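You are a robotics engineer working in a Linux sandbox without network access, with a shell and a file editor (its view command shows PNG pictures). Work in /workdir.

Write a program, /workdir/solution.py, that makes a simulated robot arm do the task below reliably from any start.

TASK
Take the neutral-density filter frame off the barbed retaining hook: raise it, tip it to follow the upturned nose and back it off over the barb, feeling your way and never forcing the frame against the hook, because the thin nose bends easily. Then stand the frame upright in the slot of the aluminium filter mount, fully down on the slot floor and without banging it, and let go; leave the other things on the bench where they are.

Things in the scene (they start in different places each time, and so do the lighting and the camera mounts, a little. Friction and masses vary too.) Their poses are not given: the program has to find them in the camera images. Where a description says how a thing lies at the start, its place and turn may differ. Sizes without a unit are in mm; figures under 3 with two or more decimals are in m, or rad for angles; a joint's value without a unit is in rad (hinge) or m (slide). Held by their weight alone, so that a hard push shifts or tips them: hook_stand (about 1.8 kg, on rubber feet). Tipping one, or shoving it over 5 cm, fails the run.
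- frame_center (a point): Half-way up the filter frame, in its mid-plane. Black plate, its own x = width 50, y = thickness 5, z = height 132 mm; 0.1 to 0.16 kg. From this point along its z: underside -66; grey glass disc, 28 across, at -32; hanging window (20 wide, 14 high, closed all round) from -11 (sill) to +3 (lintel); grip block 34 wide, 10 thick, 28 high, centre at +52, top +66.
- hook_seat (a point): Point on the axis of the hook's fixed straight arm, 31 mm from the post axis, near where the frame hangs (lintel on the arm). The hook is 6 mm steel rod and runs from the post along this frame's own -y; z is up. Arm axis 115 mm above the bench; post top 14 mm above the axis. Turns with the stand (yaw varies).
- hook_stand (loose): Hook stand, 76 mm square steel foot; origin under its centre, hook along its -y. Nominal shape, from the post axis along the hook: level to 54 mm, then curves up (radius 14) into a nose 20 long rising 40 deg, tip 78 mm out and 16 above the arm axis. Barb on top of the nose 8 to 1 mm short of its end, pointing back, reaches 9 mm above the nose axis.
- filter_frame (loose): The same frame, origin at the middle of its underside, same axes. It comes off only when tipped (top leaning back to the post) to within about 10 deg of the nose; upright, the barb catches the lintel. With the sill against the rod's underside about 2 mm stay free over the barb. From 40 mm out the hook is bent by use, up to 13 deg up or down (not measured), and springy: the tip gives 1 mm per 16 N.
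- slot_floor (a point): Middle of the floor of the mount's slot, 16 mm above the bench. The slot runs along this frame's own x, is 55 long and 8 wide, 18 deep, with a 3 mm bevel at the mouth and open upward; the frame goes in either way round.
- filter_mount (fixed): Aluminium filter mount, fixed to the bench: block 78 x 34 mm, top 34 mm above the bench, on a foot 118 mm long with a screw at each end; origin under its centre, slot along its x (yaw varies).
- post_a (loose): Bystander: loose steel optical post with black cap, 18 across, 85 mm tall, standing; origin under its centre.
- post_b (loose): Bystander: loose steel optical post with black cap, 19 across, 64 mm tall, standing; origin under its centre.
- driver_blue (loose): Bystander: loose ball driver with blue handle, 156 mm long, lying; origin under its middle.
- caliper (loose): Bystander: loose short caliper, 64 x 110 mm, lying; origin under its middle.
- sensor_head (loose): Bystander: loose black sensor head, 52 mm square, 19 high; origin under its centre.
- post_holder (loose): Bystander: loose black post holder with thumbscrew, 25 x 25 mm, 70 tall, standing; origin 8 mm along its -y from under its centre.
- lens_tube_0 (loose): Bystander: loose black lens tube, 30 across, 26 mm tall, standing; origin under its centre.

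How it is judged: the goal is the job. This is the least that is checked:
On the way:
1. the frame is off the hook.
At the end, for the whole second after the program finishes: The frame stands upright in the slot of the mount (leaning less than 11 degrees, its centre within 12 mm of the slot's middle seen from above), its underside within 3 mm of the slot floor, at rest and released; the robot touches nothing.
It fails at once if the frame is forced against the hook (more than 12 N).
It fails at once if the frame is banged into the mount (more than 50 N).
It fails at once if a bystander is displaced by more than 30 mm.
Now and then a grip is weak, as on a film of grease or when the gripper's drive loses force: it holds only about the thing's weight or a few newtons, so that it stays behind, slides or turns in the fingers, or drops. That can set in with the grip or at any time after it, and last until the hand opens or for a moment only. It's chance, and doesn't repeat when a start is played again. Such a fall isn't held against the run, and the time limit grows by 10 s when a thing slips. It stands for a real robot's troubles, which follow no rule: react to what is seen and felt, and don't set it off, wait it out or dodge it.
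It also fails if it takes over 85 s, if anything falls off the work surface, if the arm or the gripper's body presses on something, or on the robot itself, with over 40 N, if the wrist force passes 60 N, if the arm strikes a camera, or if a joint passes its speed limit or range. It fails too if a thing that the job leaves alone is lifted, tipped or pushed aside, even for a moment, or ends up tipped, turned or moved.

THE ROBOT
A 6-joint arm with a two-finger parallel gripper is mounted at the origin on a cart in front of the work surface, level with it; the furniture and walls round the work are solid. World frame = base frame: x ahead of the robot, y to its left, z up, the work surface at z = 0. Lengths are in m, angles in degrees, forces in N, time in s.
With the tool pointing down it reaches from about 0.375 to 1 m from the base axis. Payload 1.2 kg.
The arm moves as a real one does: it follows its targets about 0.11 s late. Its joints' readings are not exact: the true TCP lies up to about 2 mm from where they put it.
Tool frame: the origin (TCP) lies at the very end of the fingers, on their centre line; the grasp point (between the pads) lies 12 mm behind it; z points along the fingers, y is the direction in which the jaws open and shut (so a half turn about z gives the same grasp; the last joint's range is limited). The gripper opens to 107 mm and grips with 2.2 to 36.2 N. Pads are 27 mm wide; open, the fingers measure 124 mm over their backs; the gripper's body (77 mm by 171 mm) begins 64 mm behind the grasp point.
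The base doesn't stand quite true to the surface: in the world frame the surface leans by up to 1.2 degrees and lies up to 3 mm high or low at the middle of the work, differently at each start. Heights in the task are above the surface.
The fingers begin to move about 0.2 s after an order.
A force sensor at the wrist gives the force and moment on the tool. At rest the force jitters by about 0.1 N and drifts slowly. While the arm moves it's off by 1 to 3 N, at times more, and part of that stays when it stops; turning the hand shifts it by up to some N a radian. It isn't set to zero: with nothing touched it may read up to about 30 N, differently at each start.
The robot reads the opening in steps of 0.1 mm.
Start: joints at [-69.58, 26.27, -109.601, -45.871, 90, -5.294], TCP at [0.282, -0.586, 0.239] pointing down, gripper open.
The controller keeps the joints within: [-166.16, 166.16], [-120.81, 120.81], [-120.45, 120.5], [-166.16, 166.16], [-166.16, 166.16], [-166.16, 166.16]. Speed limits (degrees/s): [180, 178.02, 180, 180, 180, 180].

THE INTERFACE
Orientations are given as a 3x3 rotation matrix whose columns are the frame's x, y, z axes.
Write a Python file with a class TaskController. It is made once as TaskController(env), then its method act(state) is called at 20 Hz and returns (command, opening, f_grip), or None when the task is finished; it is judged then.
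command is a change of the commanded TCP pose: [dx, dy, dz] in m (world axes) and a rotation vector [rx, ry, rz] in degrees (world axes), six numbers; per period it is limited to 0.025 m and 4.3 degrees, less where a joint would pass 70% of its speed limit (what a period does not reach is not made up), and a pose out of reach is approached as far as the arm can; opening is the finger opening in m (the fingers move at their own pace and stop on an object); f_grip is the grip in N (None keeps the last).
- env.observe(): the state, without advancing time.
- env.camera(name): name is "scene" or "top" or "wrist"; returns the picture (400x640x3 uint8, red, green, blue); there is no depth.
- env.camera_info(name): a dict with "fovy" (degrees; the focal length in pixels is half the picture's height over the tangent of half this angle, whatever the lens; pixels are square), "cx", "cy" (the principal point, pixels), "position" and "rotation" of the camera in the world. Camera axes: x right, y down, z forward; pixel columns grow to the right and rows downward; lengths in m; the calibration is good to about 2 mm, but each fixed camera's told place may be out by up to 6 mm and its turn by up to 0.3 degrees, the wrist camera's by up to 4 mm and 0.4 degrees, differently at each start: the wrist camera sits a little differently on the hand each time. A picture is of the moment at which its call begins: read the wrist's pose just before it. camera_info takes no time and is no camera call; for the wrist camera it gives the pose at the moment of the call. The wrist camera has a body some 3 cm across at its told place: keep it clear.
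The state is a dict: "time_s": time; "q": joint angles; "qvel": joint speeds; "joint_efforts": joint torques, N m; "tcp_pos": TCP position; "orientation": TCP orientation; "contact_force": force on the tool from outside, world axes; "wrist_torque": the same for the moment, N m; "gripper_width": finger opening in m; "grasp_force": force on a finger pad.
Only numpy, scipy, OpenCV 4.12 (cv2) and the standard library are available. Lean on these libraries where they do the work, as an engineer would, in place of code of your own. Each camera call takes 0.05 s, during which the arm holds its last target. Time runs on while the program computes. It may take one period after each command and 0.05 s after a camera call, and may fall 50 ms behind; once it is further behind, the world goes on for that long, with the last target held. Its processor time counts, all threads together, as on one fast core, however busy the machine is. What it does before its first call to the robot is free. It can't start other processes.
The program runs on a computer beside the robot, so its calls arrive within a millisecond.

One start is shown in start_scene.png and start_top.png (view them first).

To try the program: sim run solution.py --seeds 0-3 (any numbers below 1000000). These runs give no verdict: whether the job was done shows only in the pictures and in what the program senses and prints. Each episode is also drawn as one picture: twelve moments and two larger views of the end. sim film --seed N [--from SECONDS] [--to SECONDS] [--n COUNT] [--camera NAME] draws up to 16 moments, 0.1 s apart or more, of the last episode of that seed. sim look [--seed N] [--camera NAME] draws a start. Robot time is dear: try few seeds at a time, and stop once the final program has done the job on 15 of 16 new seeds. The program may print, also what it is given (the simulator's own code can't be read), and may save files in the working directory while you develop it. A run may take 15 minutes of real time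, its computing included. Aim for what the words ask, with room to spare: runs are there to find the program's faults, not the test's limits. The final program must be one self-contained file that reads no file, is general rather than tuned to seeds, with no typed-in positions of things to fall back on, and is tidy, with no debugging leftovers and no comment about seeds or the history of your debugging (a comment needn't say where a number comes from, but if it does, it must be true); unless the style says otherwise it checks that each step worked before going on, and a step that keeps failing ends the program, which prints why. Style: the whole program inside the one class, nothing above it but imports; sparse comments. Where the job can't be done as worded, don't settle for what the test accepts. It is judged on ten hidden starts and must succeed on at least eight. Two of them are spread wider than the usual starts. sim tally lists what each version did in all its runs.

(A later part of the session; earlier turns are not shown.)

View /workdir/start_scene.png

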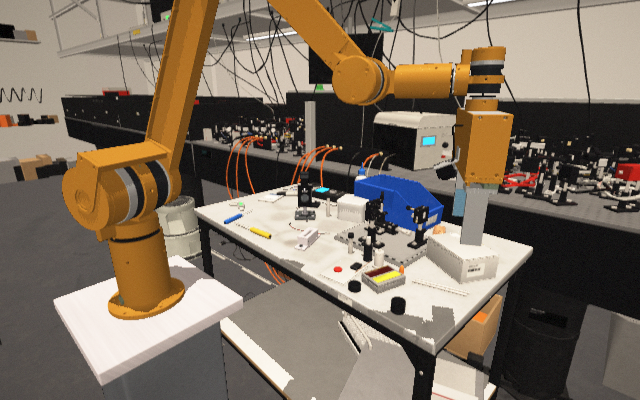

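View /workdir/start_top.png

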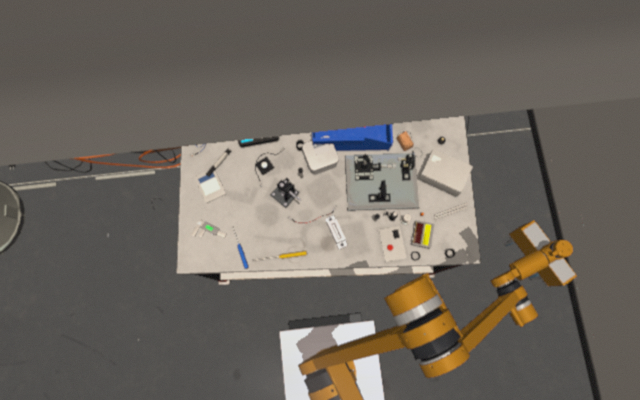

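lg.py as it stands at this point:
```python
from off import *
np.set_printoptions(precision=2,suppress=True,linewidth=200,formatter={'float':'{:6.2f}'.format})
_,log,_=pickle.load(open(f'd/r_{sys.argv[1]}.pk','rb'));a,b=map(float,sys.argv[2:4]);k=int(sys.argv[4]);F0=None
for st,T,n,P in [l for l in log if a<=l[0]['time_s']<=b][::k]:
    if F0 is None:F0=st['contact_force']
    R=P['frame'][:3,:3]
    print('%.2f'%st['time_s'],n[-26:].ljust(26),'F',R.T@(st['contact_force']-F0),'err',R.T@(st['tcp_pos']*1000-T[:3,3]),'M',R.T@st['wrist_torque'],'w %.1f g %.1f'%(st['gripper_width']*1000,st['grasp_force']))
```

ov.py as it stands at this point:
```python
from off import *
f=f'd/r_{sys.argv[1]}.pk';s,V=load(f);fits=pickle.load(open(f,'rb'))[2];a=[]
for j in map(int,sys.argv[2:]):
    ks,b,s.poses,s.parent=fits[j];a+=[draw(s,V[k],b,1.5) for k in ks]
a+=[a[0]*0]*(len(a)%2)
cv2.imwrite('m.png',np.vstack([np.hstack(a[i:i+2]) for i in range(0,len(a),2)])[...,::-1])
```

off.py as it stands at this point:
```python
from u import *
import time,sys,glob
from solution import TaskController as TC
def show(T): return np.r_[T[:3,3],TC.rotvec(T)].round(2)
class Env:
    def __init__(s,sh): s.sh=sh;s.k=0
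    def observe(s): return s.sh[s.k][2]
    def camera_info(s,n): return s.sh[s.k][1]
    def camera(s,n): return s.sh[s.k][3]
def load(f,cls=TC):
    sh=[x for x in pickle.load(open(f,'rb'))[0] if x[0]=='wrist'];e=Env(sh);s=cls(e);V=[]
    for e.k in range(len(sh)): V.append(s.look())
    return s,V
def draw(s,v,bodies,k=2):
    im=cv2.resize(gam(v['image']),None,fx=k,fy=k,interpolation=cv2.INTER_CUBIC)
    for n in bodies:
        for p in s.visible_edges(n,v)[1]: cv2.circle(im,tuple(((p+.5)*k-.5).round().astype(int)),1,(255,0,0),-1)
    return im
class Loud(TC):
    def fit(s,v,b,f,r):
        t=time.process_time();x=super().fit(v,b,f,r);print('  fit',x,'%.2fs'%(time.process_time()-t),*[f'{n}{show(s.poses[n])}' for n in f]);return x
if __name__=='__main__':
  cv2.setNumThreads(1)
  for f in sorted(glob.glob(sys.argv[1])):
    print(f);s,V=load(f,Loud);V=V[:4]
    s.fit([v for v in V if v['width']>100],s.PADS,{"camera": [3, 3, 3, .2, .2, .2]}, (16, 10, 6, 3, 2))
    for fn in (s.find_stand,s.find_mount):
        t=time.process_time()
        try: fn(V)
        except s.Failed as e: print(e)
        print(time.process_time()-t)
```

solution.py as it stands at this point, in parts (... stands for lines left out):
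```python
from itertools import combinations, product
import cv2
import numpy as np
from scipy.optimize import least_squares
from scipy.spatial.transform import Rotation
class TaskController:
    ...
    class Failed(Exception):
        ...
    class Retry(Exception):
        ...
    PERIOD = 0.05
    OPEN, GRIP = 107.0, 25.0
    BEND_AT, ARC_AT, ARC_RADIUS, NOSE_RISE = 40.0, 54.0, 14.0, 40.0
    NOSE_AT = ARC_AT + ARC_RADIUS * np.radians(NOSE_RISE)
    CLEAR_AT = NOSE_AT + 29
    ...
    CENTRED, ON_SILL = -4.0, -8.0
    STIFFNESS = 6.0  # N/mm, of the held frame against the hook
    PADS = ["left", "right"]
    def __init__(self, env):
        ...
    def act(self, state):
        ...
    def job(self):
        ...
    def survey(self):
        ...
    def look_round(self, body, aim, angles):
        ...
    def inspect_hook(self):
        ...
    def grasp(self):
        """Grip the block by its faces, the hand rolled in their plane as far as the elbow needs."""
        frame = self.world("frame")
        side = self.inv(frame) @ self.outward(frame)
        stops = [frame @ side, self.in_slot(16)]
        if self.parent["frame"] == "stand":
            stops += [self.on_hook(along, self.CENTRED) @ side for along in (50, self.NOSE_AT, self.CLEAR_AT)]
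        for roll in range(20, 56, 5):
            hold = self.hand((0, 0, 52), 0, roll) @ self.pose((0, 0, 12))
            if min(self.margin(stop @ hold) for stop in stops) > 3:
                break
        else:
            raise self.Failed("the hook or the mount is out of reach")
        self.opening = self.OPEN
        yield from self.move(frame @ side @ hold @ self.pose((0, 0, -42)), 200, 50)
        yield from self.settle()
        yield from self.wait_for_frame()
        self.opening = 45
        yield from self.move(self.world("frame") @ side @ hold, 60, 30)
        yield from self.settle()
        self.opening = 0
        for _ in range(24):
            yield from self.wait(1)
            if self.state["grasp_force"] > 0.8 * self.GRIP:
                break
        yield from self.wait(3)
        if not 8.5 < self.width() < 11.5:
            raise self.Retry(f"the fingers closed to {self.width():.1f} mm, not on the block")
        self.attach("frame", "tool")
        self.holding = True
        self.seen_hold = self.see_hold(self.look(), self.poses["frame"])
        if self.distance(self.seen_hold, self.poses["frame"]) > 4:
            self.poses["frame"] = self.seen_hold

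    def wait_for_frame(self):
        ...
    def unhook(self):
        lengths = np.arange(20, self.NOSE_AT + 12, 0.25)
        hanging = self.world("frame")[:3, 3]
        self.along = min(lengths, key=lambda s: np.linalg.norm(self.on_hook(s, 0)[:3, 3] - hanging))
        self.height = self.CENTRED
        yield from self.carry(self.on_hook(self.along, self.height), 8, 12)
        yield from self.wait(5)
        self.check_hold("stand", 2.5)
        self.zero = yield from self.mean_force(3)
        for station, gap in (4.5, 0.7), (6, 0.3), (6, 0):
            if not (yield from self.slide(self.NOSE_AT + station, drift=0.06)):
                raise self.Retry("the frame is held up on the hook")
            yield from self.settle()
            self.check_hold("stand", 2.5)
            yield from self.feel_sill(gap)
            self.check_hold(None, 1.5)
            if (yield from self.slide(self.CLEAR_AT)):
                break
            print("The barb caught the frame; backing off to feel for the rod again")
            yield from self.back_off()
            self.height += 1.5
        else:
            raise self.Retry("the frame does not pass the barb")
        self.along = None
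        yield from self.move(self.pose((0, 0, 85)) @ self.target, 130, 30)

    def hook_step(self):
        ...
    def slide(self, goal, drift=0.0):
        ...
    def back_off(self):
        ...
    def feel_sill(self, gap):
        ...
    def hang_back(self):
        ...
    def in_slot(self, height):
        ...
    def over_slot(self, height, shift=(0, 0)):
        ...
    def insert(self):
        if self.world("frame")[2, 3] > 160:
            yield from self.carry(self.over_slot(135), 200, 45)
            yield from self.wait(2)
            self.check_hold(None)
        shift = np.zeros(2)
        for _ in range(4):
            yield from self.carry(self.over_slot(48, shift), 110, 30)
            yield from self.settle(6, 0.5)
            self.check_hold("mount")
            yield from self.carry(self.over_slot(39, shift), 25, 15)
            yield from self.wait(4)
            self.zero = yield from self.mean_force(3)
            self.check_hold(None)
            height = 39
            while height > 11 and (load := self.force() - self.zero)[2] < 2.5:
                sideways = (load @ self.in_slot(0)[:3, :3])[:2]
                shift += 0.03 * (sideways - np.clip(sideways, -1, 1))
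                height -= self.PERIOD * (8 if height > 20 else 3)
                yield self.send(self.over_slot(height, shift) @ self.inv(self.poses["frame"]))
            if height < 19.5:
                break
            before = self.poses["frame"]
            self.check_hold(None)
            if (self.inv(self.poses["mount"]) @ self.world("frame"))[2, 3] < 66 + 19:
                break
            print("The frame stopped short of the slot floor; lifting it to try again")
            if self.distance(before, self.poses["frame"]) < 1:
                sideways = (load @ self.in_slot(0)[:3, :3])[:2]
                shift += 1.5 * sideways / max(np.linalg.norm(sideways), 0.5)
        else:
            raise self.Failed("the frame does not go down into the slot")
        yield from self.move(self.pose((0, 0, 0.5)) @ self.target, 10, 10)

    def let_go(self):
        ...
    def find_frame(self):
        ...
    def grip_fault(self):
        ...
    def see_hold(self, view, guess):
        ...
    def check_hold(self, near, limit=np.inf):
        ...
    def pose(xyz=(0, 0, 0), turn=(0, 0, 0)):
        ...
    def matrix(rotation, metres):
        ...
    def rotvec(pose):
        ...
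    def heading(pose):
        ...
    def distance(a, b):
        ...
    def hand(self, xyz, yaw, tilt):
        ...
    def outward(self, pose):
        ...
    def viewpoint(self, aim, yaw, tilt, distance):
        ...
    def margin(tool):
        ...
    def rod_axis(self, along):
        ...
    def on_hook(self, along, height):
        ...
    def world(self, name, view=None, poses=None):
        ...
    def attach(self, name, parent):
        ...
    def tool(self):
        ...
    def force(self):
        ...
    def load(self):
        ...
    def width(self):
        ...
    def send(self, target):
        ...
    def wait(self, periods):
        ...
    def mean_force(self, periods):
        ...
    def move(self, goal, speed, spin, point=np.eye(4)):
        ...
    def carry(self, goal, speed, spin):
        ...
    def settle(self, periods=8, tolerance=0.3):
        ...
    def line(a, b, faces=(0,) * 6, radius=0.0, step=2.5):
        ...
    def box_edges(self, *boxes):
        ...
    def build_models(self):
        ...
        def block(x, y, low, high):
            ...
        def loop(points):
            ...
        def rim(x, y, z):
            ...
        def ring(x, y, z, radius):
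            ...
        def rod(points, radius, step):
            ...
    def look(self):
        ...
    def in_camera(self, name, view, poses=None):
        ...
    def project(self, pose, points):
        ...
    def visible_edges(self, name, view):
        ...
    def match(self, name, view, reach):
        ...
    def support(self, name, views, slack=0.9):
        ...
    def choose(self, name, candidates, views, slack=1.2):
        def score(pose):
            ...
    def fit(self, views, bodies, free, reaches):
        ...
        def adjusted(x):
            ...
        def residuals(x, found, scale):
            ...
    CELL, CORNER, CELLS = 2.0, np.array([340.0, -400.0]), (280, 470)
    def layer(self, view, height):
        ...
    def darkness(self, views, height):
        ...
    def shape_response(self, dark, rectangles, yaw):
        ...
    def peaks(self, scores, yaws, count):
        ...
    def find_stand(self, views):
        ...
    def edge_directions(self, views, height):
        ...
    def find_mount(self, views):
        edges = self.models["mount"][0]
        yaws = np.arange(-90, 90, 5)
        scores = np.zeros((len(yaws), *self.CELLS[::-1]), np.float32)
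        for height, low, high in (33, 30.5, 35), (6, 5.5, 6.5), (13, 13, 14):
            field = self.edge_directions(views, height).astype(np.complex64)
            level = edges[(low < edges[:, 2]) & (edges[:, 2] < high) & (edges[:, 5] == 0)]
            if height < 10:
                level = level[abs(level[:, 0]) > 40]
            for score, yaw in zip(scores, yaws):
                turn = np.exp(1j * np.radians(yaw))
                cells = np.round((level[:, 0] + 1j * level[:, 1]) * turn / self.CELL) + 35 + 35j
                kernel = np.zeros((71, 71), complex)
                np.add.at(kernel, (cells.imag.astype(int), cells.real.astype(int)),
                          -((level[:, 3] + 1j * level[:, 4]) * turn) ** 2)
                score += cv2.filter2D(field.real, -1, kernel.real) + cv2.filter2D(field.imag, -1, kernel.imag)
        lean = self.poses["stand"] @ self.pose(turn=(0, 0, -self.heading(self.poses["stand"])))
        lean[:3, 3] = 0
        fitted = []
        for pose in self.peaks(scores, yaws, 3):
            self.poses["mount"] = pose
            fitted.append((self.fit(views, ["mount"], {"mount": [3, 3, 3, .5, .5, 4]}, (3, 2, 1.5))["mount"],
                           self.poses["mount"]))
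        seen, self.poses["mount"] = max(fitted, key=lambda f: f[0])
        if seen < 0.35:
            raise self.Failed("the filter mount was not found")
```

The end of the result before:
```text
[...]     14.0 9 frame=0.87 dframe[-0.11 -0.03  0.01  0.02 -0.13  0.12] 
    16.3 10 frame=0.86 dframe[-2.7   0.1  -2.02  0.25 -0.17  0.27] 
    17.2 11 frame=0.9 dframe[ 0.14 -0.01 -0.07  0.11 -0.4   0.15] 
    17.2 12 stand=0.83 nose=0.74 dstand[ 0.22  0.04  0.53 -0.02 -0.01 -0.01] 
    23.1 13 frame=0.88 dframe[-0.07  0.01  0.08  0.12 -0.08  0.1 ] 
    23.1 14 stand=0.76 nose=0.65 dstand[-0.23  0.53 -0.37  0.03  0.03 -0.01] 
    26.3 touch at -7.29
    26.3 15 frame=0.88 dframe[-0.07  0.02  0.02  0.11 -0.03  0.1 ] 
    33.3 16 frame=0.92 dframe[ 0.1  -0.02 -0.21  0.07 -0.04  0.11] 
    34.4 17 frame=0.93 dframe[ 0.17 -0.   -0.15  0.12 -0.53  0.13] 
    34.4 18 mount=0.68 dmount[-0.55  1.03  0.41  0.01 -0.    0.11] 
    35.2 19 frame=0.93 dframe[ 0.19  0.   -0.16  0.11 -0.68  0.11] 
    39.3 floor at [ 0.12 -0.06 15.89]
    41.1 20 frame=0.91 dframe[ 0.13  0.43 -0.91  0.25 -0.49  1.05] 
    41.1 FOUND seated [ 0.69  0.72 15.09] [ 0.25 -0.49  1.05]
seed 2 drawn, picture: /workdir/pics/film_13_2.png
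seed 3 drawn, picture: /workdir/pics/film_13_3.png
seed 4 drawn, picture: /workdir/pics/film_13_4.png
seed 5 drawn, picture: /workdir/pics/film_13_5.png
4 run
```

```bash
cd /workdir; python3 - <<'E'
s=open('solution.py').read()
s=s.replace('''        self.seen_hold = self.see_hold(self.look(), self.poses["frame"])
        if self.distance(self.seen_hold, self.poses["frame"]) > 4:
            self.poses["frame"] = self.seen_hold
''','''        # The fingers centre the frame, so any sideways offset in the picture is the camera's.
        view, gripped = self.look(), self.poses["frame"]
        self.fit([view], ["frame"], {"frame": [0, 1, 0, .5, 0, .5]}, (4, 2))
        self.seen_hold = self.see_hold(view, self.poses["frame"])
        self.poses["frame"] = gripped if self.distance(self.seen_hold, gripped) < 4 else self.seen_hold
''')
s=s.replace("self.pose((0, 0, 85)) @ self.target, 130","self.pose((0, 0, 100)) @ self.target, 150").replace("self.over_slot(135), 200","self.over_slot(148), 200")
a=s.index('        lean = self.poses["stand"] @'); b=s.index("        fitted = []")
s=s[:a]+s[b:]
s=s.replace("self.peaks(scores, yaws, 3)","self.peaks(scores, yaws, 5)")
open('solution.py','w').write(s)
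E
cat > go.sh <<'E'
cat solution.py devtail.txt $2 > dev.py; sim run dev.py --seeds $1 > out.txt; cat out.txt >> all.txt
grep -vE '^ +[0-9.]+ [0-9]+ (frame=0.[6-9][0-9]* dframe|left=0.[4-9][0-9]* right=0.[5-9][0-9]* camera|mount=0.[12][0-9]* mount|stand=0.[5-9][0-9]* (nose|frame)=0.[4-9][0-9]* dstand|left.*dframe\[[^]]*\] $)|drawn' out.txt | sed -E 's/dcamera.*bend/bend/; s/peaks.*\{/{/'
E
sh go.sh 6-13
```

```text
seed 6: ran (42.93 s, 3.02 s of it while the program computed)
  {'wrist_N': 4.48, 'joint_speed': 0.38}
  printed:
    id 23297851
    5.1 1 stand=0.62 frame=0.54 stand[603.46  60.15   0.54   0.26   1.01 -29.05] frame[ -0.92 -30.23 115.     0.09  -0.25  -0.87] 
    5.1 2 mount=0.59 mount[451.31 -71.28   0.84   0.02   0.42 -17.05] 
    5.1 3 mount=0.32 mount[455.12 -61.86   1.01  -0.68   0.62 -18.  ] 
    5.1 4 mount=0.45 mount[460.79 -74.16   0.92  -0.02   0.54 -17.04] 
    5.1 5 mount=0.3 mount[ 643.33 -188.45    0.52    1.01    0.04   85.15] 
    5.1 6 mount=0.36 mount[ 720.1  -195.14    0.75    0.21   -0.32   84.69] 
    12.3 8 left=0.53 right=0.69 stand=0.78 frame=0.75 nose=0.66 bend 4.4
    12.3 9 mount=0.68 dmount[ 0.54 -2.86  0.97 -0.3   0.44  0.38] 
    26.6 touch at -6.94
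    34.9 21 mount=0.61 dmount[-0.01  0.28  0.36  0.01  0.    0.04] 
    39.8 floor at [-0.07  0.03 15.89]
    41.5 FOUND seated [-0.55  0.65 15.61] [ 0.03 -0.09  0.77]
seed 7: ran (43.68 s, 3.08 s of it while the program computed)
  {'wrist_N': 3.41, 'joint_speed': 0.4}
  printed:
    id 21240313
    5.1 1 stand=0.6 frame=0.59 stand[501.9  120.7    0.74   0.85  -0.45 -12.59] frame[ -0.12 -29.7  115.     0.42   0.09   3.16] 
    5.1 2 mount=0.6 mount[459.07 -11.75  -2.06   0.82  -0.29  -3.28] 
    5.1 3 mount=0.31 mount[458.14 -21.79  -2.22   1.26  -0.46  -3.91] 
    5.1 5 mount=0.46 mount[467.76 -12.3   -2.06   0.76   0.25  -3.68] 
    12.0 8 left=0.5 right=0.74 stand=0.74 frame=0.77 nose=0.7 bend 7.2
    12.0 9 mount=0.58 dmount[-0.1  -0.95  1.4   0.9   0.11  0.38] 
    25.4 touch at -6.67
    33.7 21 mount=0.46 dmount[ 0.07 -0.27  0.02 -0.    0.    0.09] 
    38.7 floor at [ 0.2  -0.01 16.  ]
    42.2 FOUND seated [ 0.74  0.73 12.78] [-1.36 -2.75  0.47]
seed 8: ran (41.43 s, 2.98 s of it while the program computed)
  {'wrist_N': 2.58, 'joint_speed': 0.43}
  printed:
    id 21230809
    5.1 1 stand=0.63 frame=0.52 stand[530.74 157.03  -2.7   -0.26  -0.01 -15.26] frame[  0.62 -31.52 115.     0.74   0.46  -0.96] 
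    5.1 2 mount=0.58 mount[520.99 -29.54  -2.56  -0.23   0.1   -7.04] 
    5.1 4 mount=0.42 mount[531.5  -30.87  -2.59  -0.27  -0.45  -6.96] 
    5.1 5 mount=0.3 mount[ 643.3  -188.9     0.45    0.91    0.14   84.92] 
    5.1 6 mount=0.36 mount[ 719.25 -195.68    0.89    0.92    0.73   84.42] 
    12.0 8 left=0.54 right=0.66 stand=0.74 frame=0.74 nose=0.67 bend -10.1
    12.0 9 mount=0.68 dmount[-0.12 -1.86  0.95 -0.26  0.37  0.18] 
    25.4 touch at -7.16
    33.3 21 mount=0.57 dmount[-0.14  0.32  0.25 -0.02  0.01  0.18] 
    38.3 floor at [ 0.3   0.01 16.02]
    40.0 FOUND seated [ 0.8   0.76 15.6 ] [ 0.16 -0.65  0.71]
seed 9: ran (42.29 s, 2.99 s of it while the program computed)
  {'wrist_N': 2.74, 'joint_speed': 0.39}
  printed:
    id 22143054
    5.1 1 stand=0.65 frame=0.48 stand[524.73 213.29  -4.96  -0.03   0.26  41.12] frame[  0.91 -29.17 115.    -0.38  -0.12   2.25] 
    5.1 2 mount=0.58 mount[585.03  -3.76  -3.14  -0.37   0.   -17.35] 
    5.1 6 mount=0.35 mount[ 721.1  -195.24    0.22   -0.01   -0.36   84.38] 
    11.7 8 left=0.49 right=0.74 stand=0.73 frame=0.7 nose=0.7 bend -12.6
    11.7 9 mount=0.57 dmount[-1.33 -1.23  1.47 -0.07  0.36  0.17] 
    25.1 touch at -7.15
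    33.8 21 mount=0.65 dmount[ 0.25 -0.51 -0.23  0.01  0.02 -0.03] 
    39.1 floor at [ 0.3   0.09 14.99]
    40.9 FOUND seated [ 1.8   0.45 15.04] [-0.11 -0.6   0.23]
seed 10: ran (41.23 s, 2.98 s of it while the program computed)
  {'wrist_N': 3.51, 'joint_speed': 0.43}
  printed:
    id 23678705
    5.1 1 stand=0.63 frame=0.7 stand[542.6  253.39   2.27   0.55  -0.15  -1.91] frame[  0.68 -32.35 115.     0.04   0.39   2.3 ] 
    5.1 2 mount=0.54 mount[450.53 -21.85  -0.87  -0.41   0.05  15.98] 
    5.1 3 mount=0.43 mount[460.14 -19.29  -1.29  -0.5   -0.1   15.97] 
    5.1 4 mount=0.3 mount[447.5  -13.07  -1.79  -1.51  -0.26  15.32] 
    5.1 5 mount=0.31 mount[ 656.01 -189.01   -3.47    0.9    -0.49   85.33] 
    11.9 8 left=0.51 right=0.71 stand=0.7 frame=0.76 nose=0.73 bend -2.0
    11.9 9 mount=0.6 dmount[-1.02 -1.34  2.48  0.8   0.45 -0.24] 
    24.8 touch at -7.03
    33.2 21 mount=0.55 dmount[-0.03 -0.17  0.2  -0.01  0.    0.1 ] 
    38.2 floor at [ 0.02 -0.08 15.56]
    39.9 FOUND seated [-0.06  0.47 15.16] [-0.24 -0.23  0.44]
seed 11: ran (23.47 s, 3.17 s of it while the program computed)
  {'wrist_N': 3.03, 'joint_speed': 0.36}
  printed:
    id 19110951
    5.1 1 stand=0.64 frame=0.6 stand[508.47 188.75  -6.77  -0.43  -0.37 -28.25] frame[ -0.61 -29.81 115.     0.55  -0.18  -1.76] 
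    5.1 2 mount=0.52 mount[547.69 -18.35  -6.55  -0.24  -0.89  20.53] 
    5.1 5 mount=0.3 mount[ 653.76 -197.23   -2.21    0.36    0.59   85.89] 
    5.1 6 mount=0.42 mount[540.62 -20.97  -6.86  -0.12  -0.96  20.45] 
    11.9 8 left=0.51 right=0.68 stand=0.7 frame=0.75 nose=0.62 bend 10.5
    11.9 9 mount=0.58 dmount[-0.66 -1.48  1.85  0.27  0.03 -0.09] 
    Starting over: the grip has weakened
    19.8 14 frame=0.4 dframe[ 0.65  0.97 -0.23  2.68 -0.96 -0.61] 
    21.8 15 frame=0.22 dframe[ 1.87  1.35 -0.05 -0.26 -2.32 -0.76] 
    Stopped: the frame has fallen: it is neither on the hook nor in the slot
seed 12: ran (43.71 s, 2.71 s of it while the program computed)
  {'wrist_N': 2.39, 'joint_speed': 0.31}
  printed:
    id 18596879
    5.1 1 stand=0.56 frame=0.43 stand[638.61 101.78  -0.42  -0.27  -1.23  -4.48] frame[  0.28 -31.25 115.     0.46  -0.71  -1.56] 
    5.1 2 mount=0.55 mount[521.41 -49.09  -1.6   -0.13  -0.52 -11.86] 
    11.5 8 left=0.5 right=0.73 stand=0.77 frame=0.78 nose=0.71 bend 9.7
    11.5 9 mount=0.64 dmount[-0.32 -1.67  1.3   0.11 -0.1   0.35] 
    25.2 touch at -6.62
    33.6 21 mount=0.65 dmount[ 0.4  -0.41  0.25 -0.    0.01  0.12] 
    38.6 floor at [ 0.12 -0.1  15.65]
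    42.2 FOUND seated [ 0.42  0.54 18.02] [-0.26  0.9   0.4 ]
seed 13: ran (42.38 s, 2.93 s of it while the program computed)
  {'wrist_N': 2.71, 'joint_speed': 0.34}
  printed:
    id 24447337
    5.1 1 stand=0.58 frame=0.48 stand[584.54 137.64  -1.49   0.2    0.1   -2.67] frame[ -0.43 -28.88 115.     0.64   0.05  -3.42] 
    5.1 2 mount=0.47 mount[ 491.56 -113.5    -3.11    0.45    0.44  -13.24] 
    5.1 4 mount=0.34 mount[ 501.05 -115.65   -3.2     0.56   -0.1   -13.39] 
    5.1 6 mount=0.33 mount[ 721.41 -195.27    0.69    0.38    0.1    84.47] 
    11.8 8 left=0.49 right=0.73 stand=0.72 frame=0.74 nose=0.65 bend 10.0
    11.8 9 mount=0.51 dmount[-0.8  -0.88  2.17  0.63  0.26  0.22] 
    25.9 touch at -6.88
    34.4 21 mount=0.3 dmount[ 0.39 -0.45  0.13 -0.01  0.01  0.06] 
    39.3 floor at [ 0.14 -0.11 15.99]
    41.0 FOUND seated [ 0.33  0.47 15.38] [ 0.13 -0.62  0.56]
8 run
```

```bash
cd /workdir; python3 lg.py 19110951 15.3 20 2; python3 ov.py 19110951 13 14 15; sim film --seed 11 --from 15.5 --to 20 --n 12 --camera wrist
```

View /workdir/m.png

```text
15.31 grasp/settle/wait          F [  0.00   0.00   0.00] err [  0.04   0.07   0.12] M [  0.01  -0.32   0.01] w 45.0 g 0.0
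15.41 grasp/wait                 F [ -0.00  -0.11   0.03] err [  0.06   0.09   0.16] M [ -0.00  -0.32   0.02] w 45.0 g 0.0
15.51 grasp/wait                 F [ -0.06  -0.41  -0.03] err [  0.08   0.11   0.19] M [  0.01  -0.32   0.02] w 45.0 g 0.0
15.61 grasp/wait                 F [ -0.02  -0.16   0.18] err [  0.09   0.13   0.21] M [  0.00  -0.32   0.02] w 40.5 g 0.0
15.71 grasp/wait                 F [ -0.04  -0.20   0.00] err [  0.11   0.13   0.22] M [ -0.00  -0.32   0.02] w 22.3 g 0.0
15.81 grasp/wait                 F [  0.28  -0.32  -0.10] err [  0.07   0.21   0.25] M [ -0.00  -0.36   0.02] w 9.8 g 25.0
15.91 grasp/wait                 F [ -0.06  -0.12  -0.21] err [  0.07   0.21   0.25] M [  0.01  -0.34   0.01] w 9.8 g 25.0
16.06 hang_back/back_off         F [ -0.05  -0.23  -0.14] err [  0.22  -0.61  -4.28] M [  0.01  -0.33   0.02] w 10.0 g 6.3
16.16 hang_back/back_off         F [  0.00  -0.68  -0.96] err [ -0.20  -2.16  -3.29] M [ -0.06  -0.38   0.07] w 10.0 g 6.2
16.26 hang_back/back_off         F [  0.66  -0.17  -1.28] err [  0.41  -0.94   0.01] M [  0.03  -0.44   0.01] w 9.8 g 25.0
16.36 hang_back/back_off         F [  0.06   0.14  -1.24] err [  0.12  -0.07   0.68] M [  0.01  -0.42   0.02] w 9.8 g 25.0
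16.46 hang_back/back_off         F [ -0.17  -0.24  -1.39] err [  0.06   0.20   0.80] M [  0.01  -0.42   0.02] w 9.8 g 25.0
16.56 hang_back/back_off         F [ -0.00  -0.29  -1.37] err [  0.10   0.21   0.77] M [  0.00  -0.44   0.02] w 9.8 g 25.0
16.66 hang_back/mean_force       F [ -0.27  -0.25  -1.25] err [  0.09   0.20   0.58] M [  0.00  -0.43   0.02] w 9.8 g 25.0
16.76 hang_back/slide            F [ -0.38  -0.31  -1.40] err [  0.07   0.88   0.40] M [  0.01  -0.42   0.02] w 9.8 g 25.0
16.86 hang_back/slide            F [ -0.17  -0.03  -1.12] err [  0.09   2.23   0.34] M [  0.00  -0.43   0.02] w 9.8 g 25.0
16.96 hang_back/slide            F [  0.10  -0.05  -1.39] err [  0.17   2.73   0.04] M [  0.01  -0.44   0.01] w 9.8 g 25.0
17.06 hang_back/slide            F [  0.10  -0.52  -1.55] err [ -0.13   2.43  -0.37] M [ -0.01  -0.45   0.02] w 9.8 g 25.0
17.16 hang_back/slide            F [  0.31  -0.55  -1.20] err [ -0.05   2.28  -0.22] M [  0.01  -0.45   0.02] w 9.8 g 25.0
17.26 hang_back                  F [ -0.27  -0.42  -1.35] err [  0.07   0.89   0.44] M [ -0.01  -0.43   0.03] w 9.8 g 25.0
17.36 hang_back                  F [ -0.18  -0.22  -1.34] err [  0.17   0.23   0.85] M [ -0.01  -0.43   0.02] w 9.8 g 25.0
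17.46 hang_back                  F [ -0.07  -0.36  -1.68] err [  0.22   0.18   1.16] M [ -0.01  -0.43   0.01] w 9.8 g 25.0
17.56 hang_back                  F [  0.04  -0.24  -1.48] err [  0.28   0.22   1.47] M [  0.01  -0.43   0.02] w 9.8 g 25.0
17.66 hang_back                  F [ -0.01  -0.30  -1.52] err [  0.27   0.22   1.42] M [  0.00  -0.43   0.02] w 9.8 g 25.0
17.76 hang_back                  F [  0.22  -0.04  -1.14] err [  0.19   0.18   1.17] M [  0.01  -0.44   0.03] w 9.8 g 25.0
17.86 hang_back                  F [  0.03  -0.27  -1.23] err [  0.14   0.15   0.98] M [ -0.01  -0.43   0.03] w 9.8 g 25.0
17.96 hang_back/wait             F [ -0.38  -0.56   1.50] err [  0.19   0.19   0.61] M [ -0.11  -0.05   0.08] w 9.8 g 25.0
18.06 let_go/wait                F [ -0.51  -0.63   1.83] err [  0.26   0.25   0.57] M [ -0.08   0.01   0.06] w 9.8 g 25.0
18.16 let_go/wait                F [ -0.53  -0.57   2.26] err [  0.27   0.25   0.56] M [ -0.08   0.04   0.08] w 9.8 g 25.0
18.26 let_go/wait                F [ -0.33  -0.77   2.90] err [  0.27   0.26   0.52] M [ -0.11   0.12   0.08] w 9.8 g 25.0
18.36 let_go/wait                F [  0.31  -0.18  -0.08] err [  0.15   0.16   0.19] M [  0.00  -0.32   0.03] w 22.9 g 0.0
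18.46 let_go/wait                F [ -0.02  -0.08  -0.27] err [  0.09   0.12   0.04] M [  0.01  -0.32   0.02] w 42.9 g 0.0
18.56 let_go/wait                F [  0.07  -0.18  -0.18] err [  0.08   0.12   0.03] M [  0.01  -0.31   0.03] w 57.4 g 0.0
18.66 let_go/move                F [ -0.03  -0.11  -0.33] err [ -0.29   0.12  -0.81] M [ -0.00  -0.32   0.03] w 59.7 g 0.0
18.76 let_go/move                F [ -0.14   0.00   0.04] err [ -2.96   0.06  -6.82] M [  0.00  -0.31   0.02] w 60.0 g 0.0
18.86 let_go/move                F [ -0.03   0.31  -0.20] err [ -6.75  -0.41 -14.72] M [ -0.01  -0.32   0.04] w 60.0 g 0.0
18.96 let_go/move                F [ -0.74  -0.27  -0.20] err [ -8.34  -0.16 -18.98] M [  0.01  -0.33   0.03] w 60.0 g 0.0
19.06 let_go/move                F [  0.19   0.07  -0.55] err [ -8.61   0.13 -19.95] M [ -0.00  -0.31   0.02] w 60.0 g 0.0
19.16 let_go/move                F [ -0.84   0.27   0.54] err [ -7.91   0.23 -18.45] M [  0.01  -0.32   0.02] w 60.0 g 0.0
19.26 let_go/move                F [ -0.42  -0.57   0.04] err [ -5.99   0.30 -14.20] M [  0.00  -0.32   0.02] w 60.0 g 0.0
19.36 let_go/move                F [ -0.03  -0.57   0.08] err [ -2.80   0.35  -7.08] M [  0.00  -0.29   0.02] w 60.0 g 0.0
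19.46 let_go/wait                F [ -0.39  -0.12   0.12] err [ -0.20   0.33  -1.09] M [  0.00  -0.29   0.02] w 60.0 g 0.0
19.56 let_go/wait                F [ -0.02  -0.34  -0.22] err [  0.10   0.13   0.11] M [  0.00  -0.32   0.03] w 60.0 g 0.0
19.66 let_go/wait                F [ -0.02  -0.18  -0.21] err [ -0.09   0.00   0.14] M [  0.00  -0.33   0.02] w 64.6 g 0.0
19.76 let_go/wait                F [ -0.01  -0.21  -0.24] err [ -0.01   0.03   0.21] M [  0.00  -0.32   0.02] w 82.8 g 0.0
picture: /workdir/pics/part_0_11.png
```

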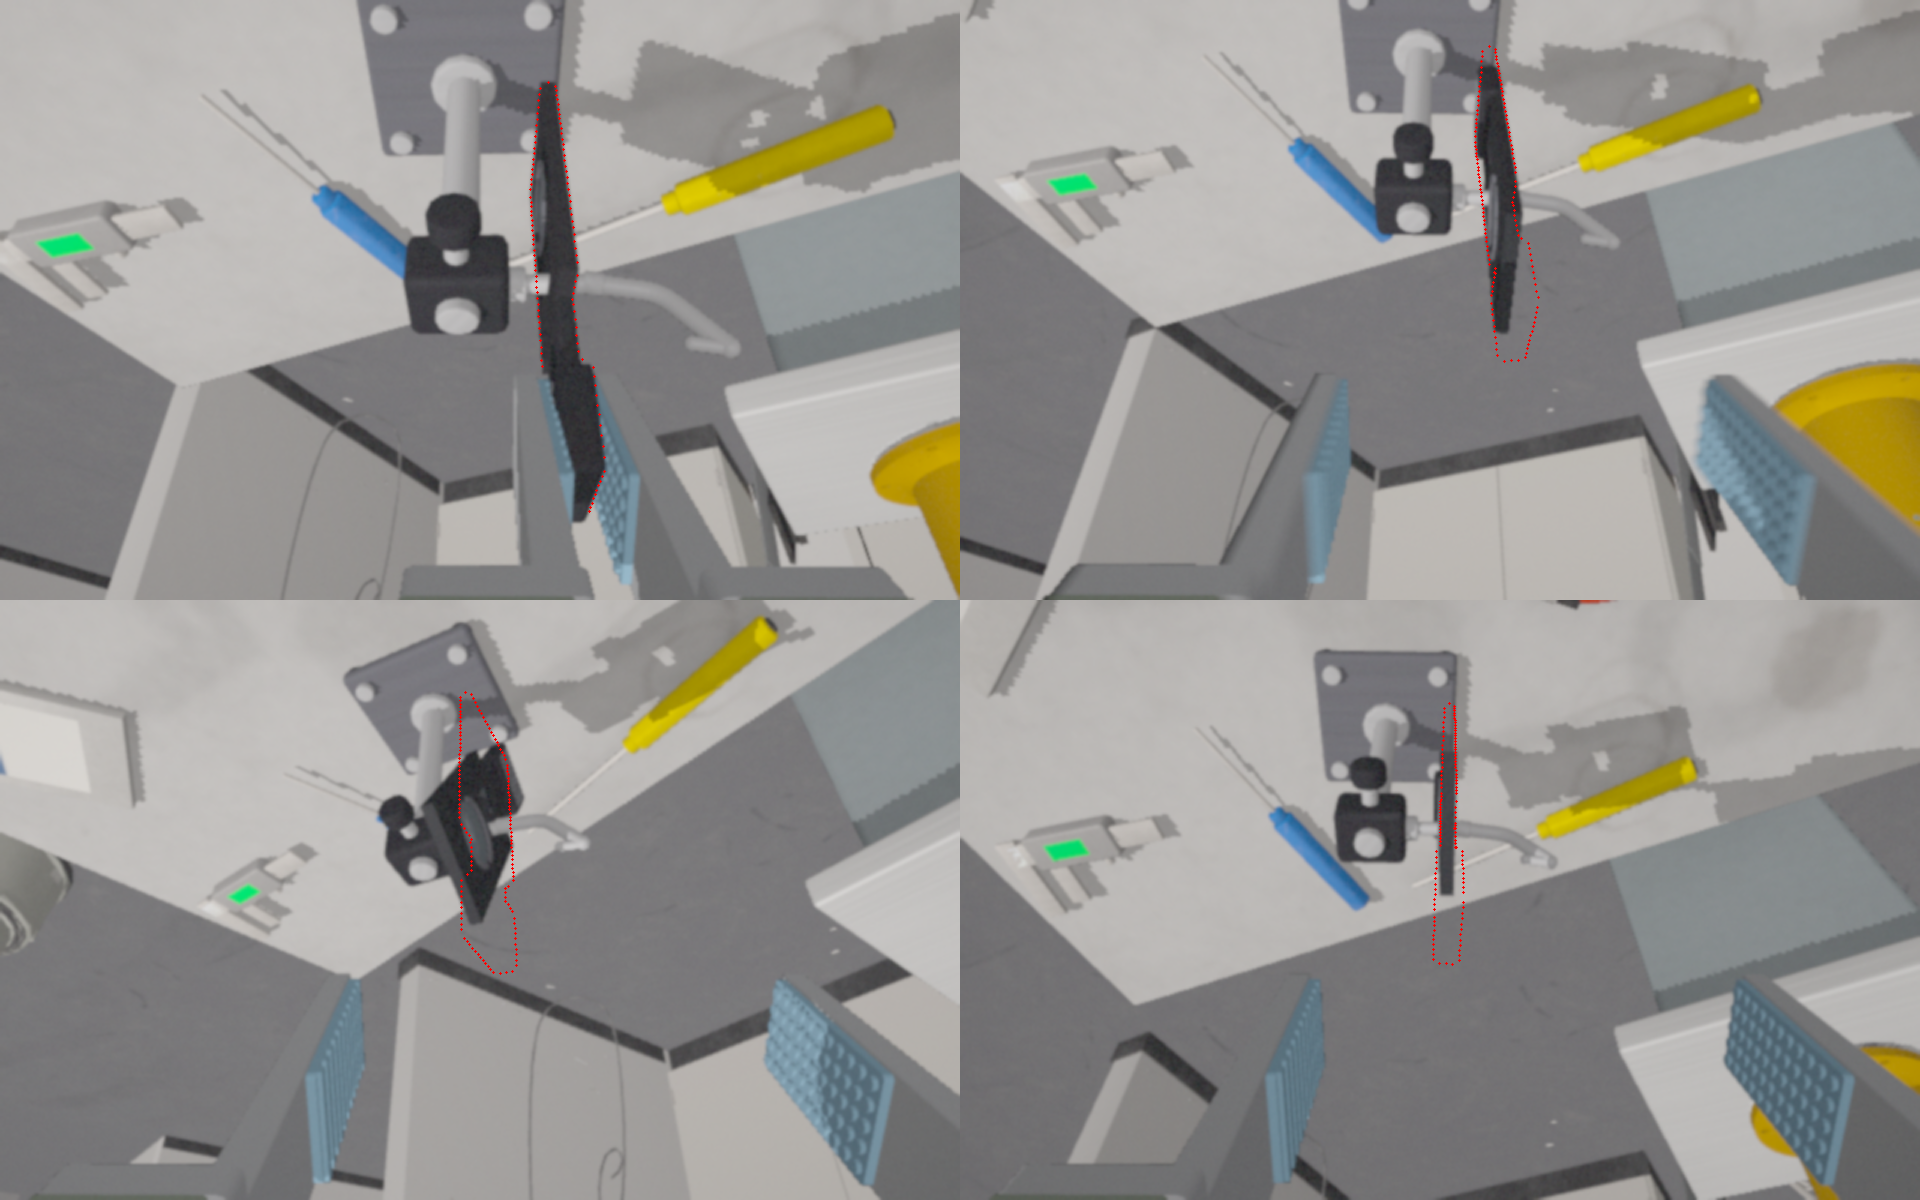

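View /workdir/pics/part_0_11.png

```bash
cd /workdir; sim film --seed 11 --from 18.2 --to 23.4 --n 16 --camera wrist; grep -A22 "seed 11" out.txt
```

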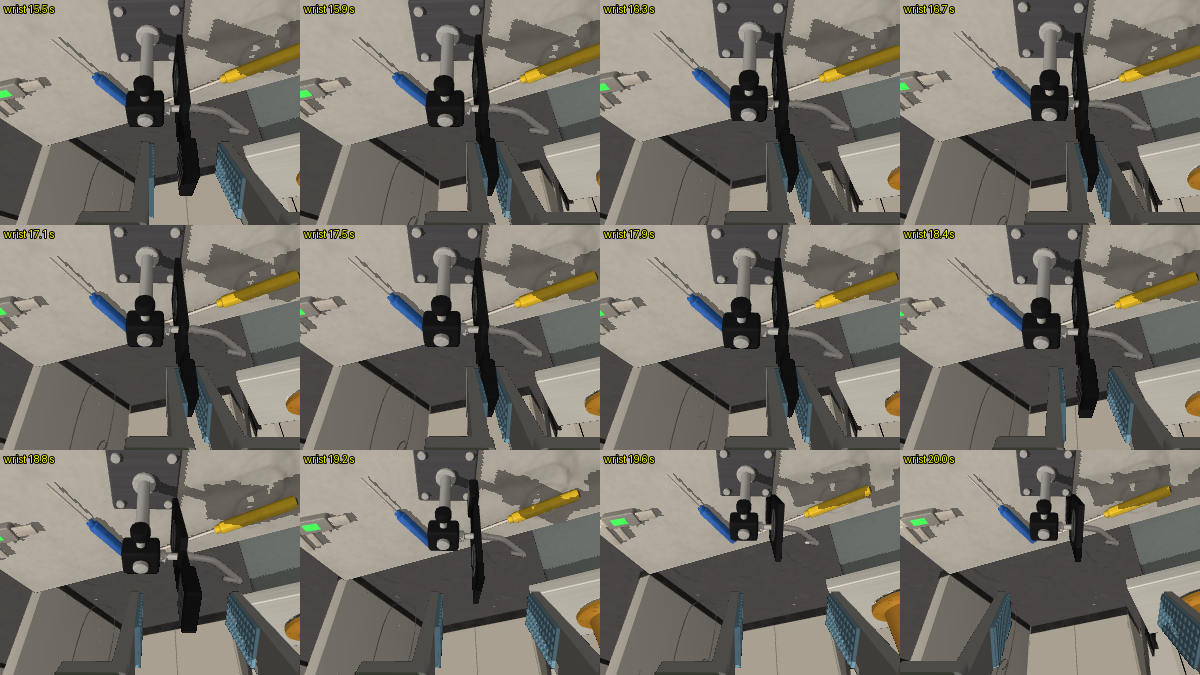

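```text
picture: /workdir/pics/part_1_11.png
seed 11: ran (23.47 s, 3.17 s of it while the program computed)
  peaks (forces smoothed over 0.04 s; joint_speed as a share of its limit): {'wrist_N': 3.03, 'joint_speed': 0.36}
  printed:
    id 19110951
    5.1 0 left=0.56 right=0.78 camera[  81.37  -23.86 -159.81  -12.33  -13.08   89.1 ] 
    5.1 1 stand=0.64 frame=0.6 stand[508.47 188.75  -6.77  -0.43  -0.37 -28.25] frame[ -0.61 -29.81 115.     0.55  -0.18  -1.76] 
    5.1 2 mount=0.52 mount[547.69 -18.35  -6.55  -0.24  -0.89  20.53] 
    5.1 3 mount=0.29 mount[553.29 -29.02  -1.57  -3.25  -1.47  20.49] 
    5.1 4 mount=0.28 mount[ 642.59 -189.02   -2.06    1.15    0.36   85.  ] 
    5.1 5 mount=0.3 mount[ 653.76 -197.23   -2.21    0.36    0.59   85.89] 
    5.1 6 mount=0.42 mount[540.62 -20.97  -6.86  -0.12  -0.96  20.45] 
    11.9 7 left=0.51 right=0.72 stand=0.69 frame=0.75 dcamera[-1.15 -0.    0.16 -0.14  0.27 -0.4 ] dstand[-0.88 -2.71  0.84  0.17 -0.39  0.57] dframe[ 0.63  0.2  -0.18 -0.53  0.15 -0.66] 
    11.9 8 left=0.51 right=0.68 stand=0.7 frame=0.75 nose=0.62 dcamera[-0.38  0.1  -0.03 -0.    0.08 -0.11] dstand[-0.04  0.05  0.26  0.   -0.03  0.09] dframe[ 0.08 -0.   -0.12  0.02  0.1   0.02] dnose[ 0.   0.   0.  -0.5  0.   0. ] bend 10.5
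    11.9 9 mount=0.58 dmount[-0.66 -1.48  1.85  0.27  0.03 -0.09] 
    13.6 10 stand=0.75 frame=0.79 dstand[ 0.1  -0.05  0.38 -0.05  0.05  0.03] 
    13.6 11 frame=0.8 dframe[-0.09 -0.02 -0.   -0.01 -0.01  0.04] 
    16.0 12 frame=0.83 dframe[-0.    0.65  0.    0.15  0.    0.65] 
    16.0 13 frame=0.87 dframe[-0.6  -0.07  0.06  0.02 -0.22 -0.02] 
    Starting over: the grip has weakened
    19.8 14 frame=0.4 dframe[ 0.65  0.97 -0.23  2.68 -0.96 -0.61] 
    21.8 15 frame=0.22 dframe[ 1.87  1.35 -0.05 -0.26 -2.32 -0.76] 
    Stopped: the frame has fallen: it is neither on the hook nor in the slot
seed 12: ran (43.71 s, 2.71 s of it while the program computed)
--
seed 11 drawn, picture: /workdir/pics/film_21_11.png
seed 12 drawn, picture: /workdir/pics/film_21_12.png
seed 13 drawn, picture: /workdir/pics/film_21_13.png
8 run
```

View /workdir/pics/part_1_11.png

```bash
cd /workdir; cat > fr.py <<'E'
from off import *
f=f'd/r_{sys.argv[1]}.pk';s,V=load(f);_,log,fits=pickle.load(open(f,'rb'))
_,_,s.poses,s.parent=fits[8];s.poses=dict(s.poses)
for v in V[-3:]:
    s.choose('frame',[s.pose((x,-y,115),(0,a,0))@s.pose((0,0,z)) for x in (0,) for y in (31,33,35) for a in range(0,360,6) for z in (0,8)],[v],3)
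    print(s.fit([v],['frame'],{'frame':[3,3,3,3,5,3]},(8,5,3,2)),show(s.poses['frame']),'rod in frame',(s.inv(s.poses['frame'])@[0,-33,115,1]))
for st,T,n,P in log:
    if 17.9<st['time_s']<18.1 or 15.7<st['time_s']<15.9: print(st['time_s'],show(s.inv(P['stand'])@P['frame']))
print(show(s.poses['stand']),s.poses['stand'][2,:3])
E
python3 fr.py 19110951
```

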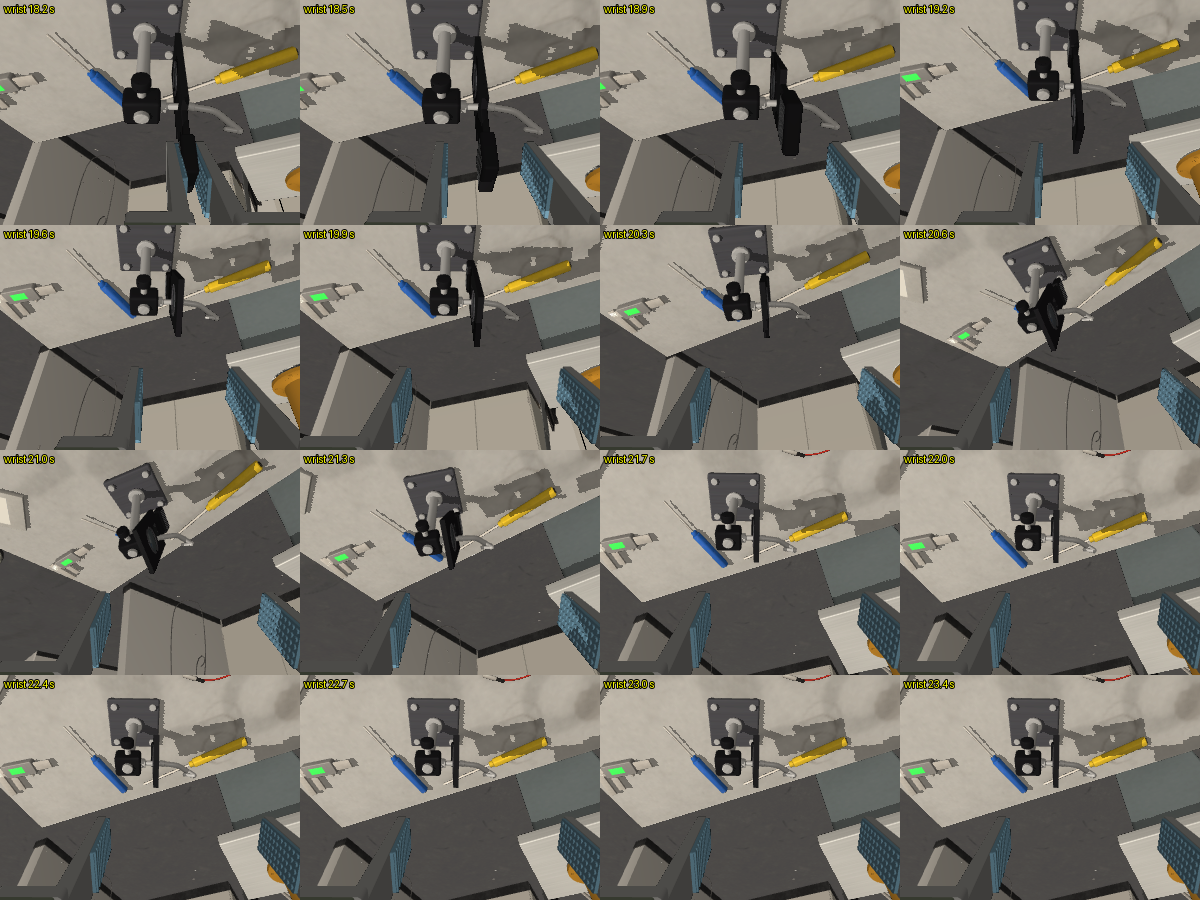

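```text
{'frame': 0.79} [   0.82  -33.01  104.13   -0.36 -168.05    0.63] rod in frame [  3.0469  -0.0781 -10.461    1.    ]
{'frame': 0.72} [   2.27  -31.81  104.6     0.19 -151.5    -0.25] rod in frame [ 6.9616 -1.1469 -8.0595  1.    ]
{'frame': 0.62} [  -4.62  -32.75  108.79    0.05 -144.7     0.88] rod in frame [-0.1813 -0.333  -7.7375  1.    ]
15.7083 [  0.11 -29.63 114.7    0.04   0.08  -2.4 ]
15.7583 [  0.11 -29.63 114.7    0.04   0.08  -2.4 ]
15.8083 [  0.11 -29.63 114.7    0.04   0.08  -2.4 ]
15.8583 [  0.11 -29.63 114.7    0.04   0.08  -2.4 ]
17.9083 [  0.18 -32.84 116.95   0.    -0.04   0.  ]
17.9583 [  0.22 -32.81 116.81   0.01  -0.05   0.  ]
18.0083 [  0.26 -32.78 116.77   0.01  -0.05   0.  ]
18.0583 [  0.31 -32.74 116.78   0.02  -0.06   0.  ]
[506.4  186.86  -5.67  -0.37  -0.82 -27.58] [ 0.0153 -0.0028  0.9999]
```

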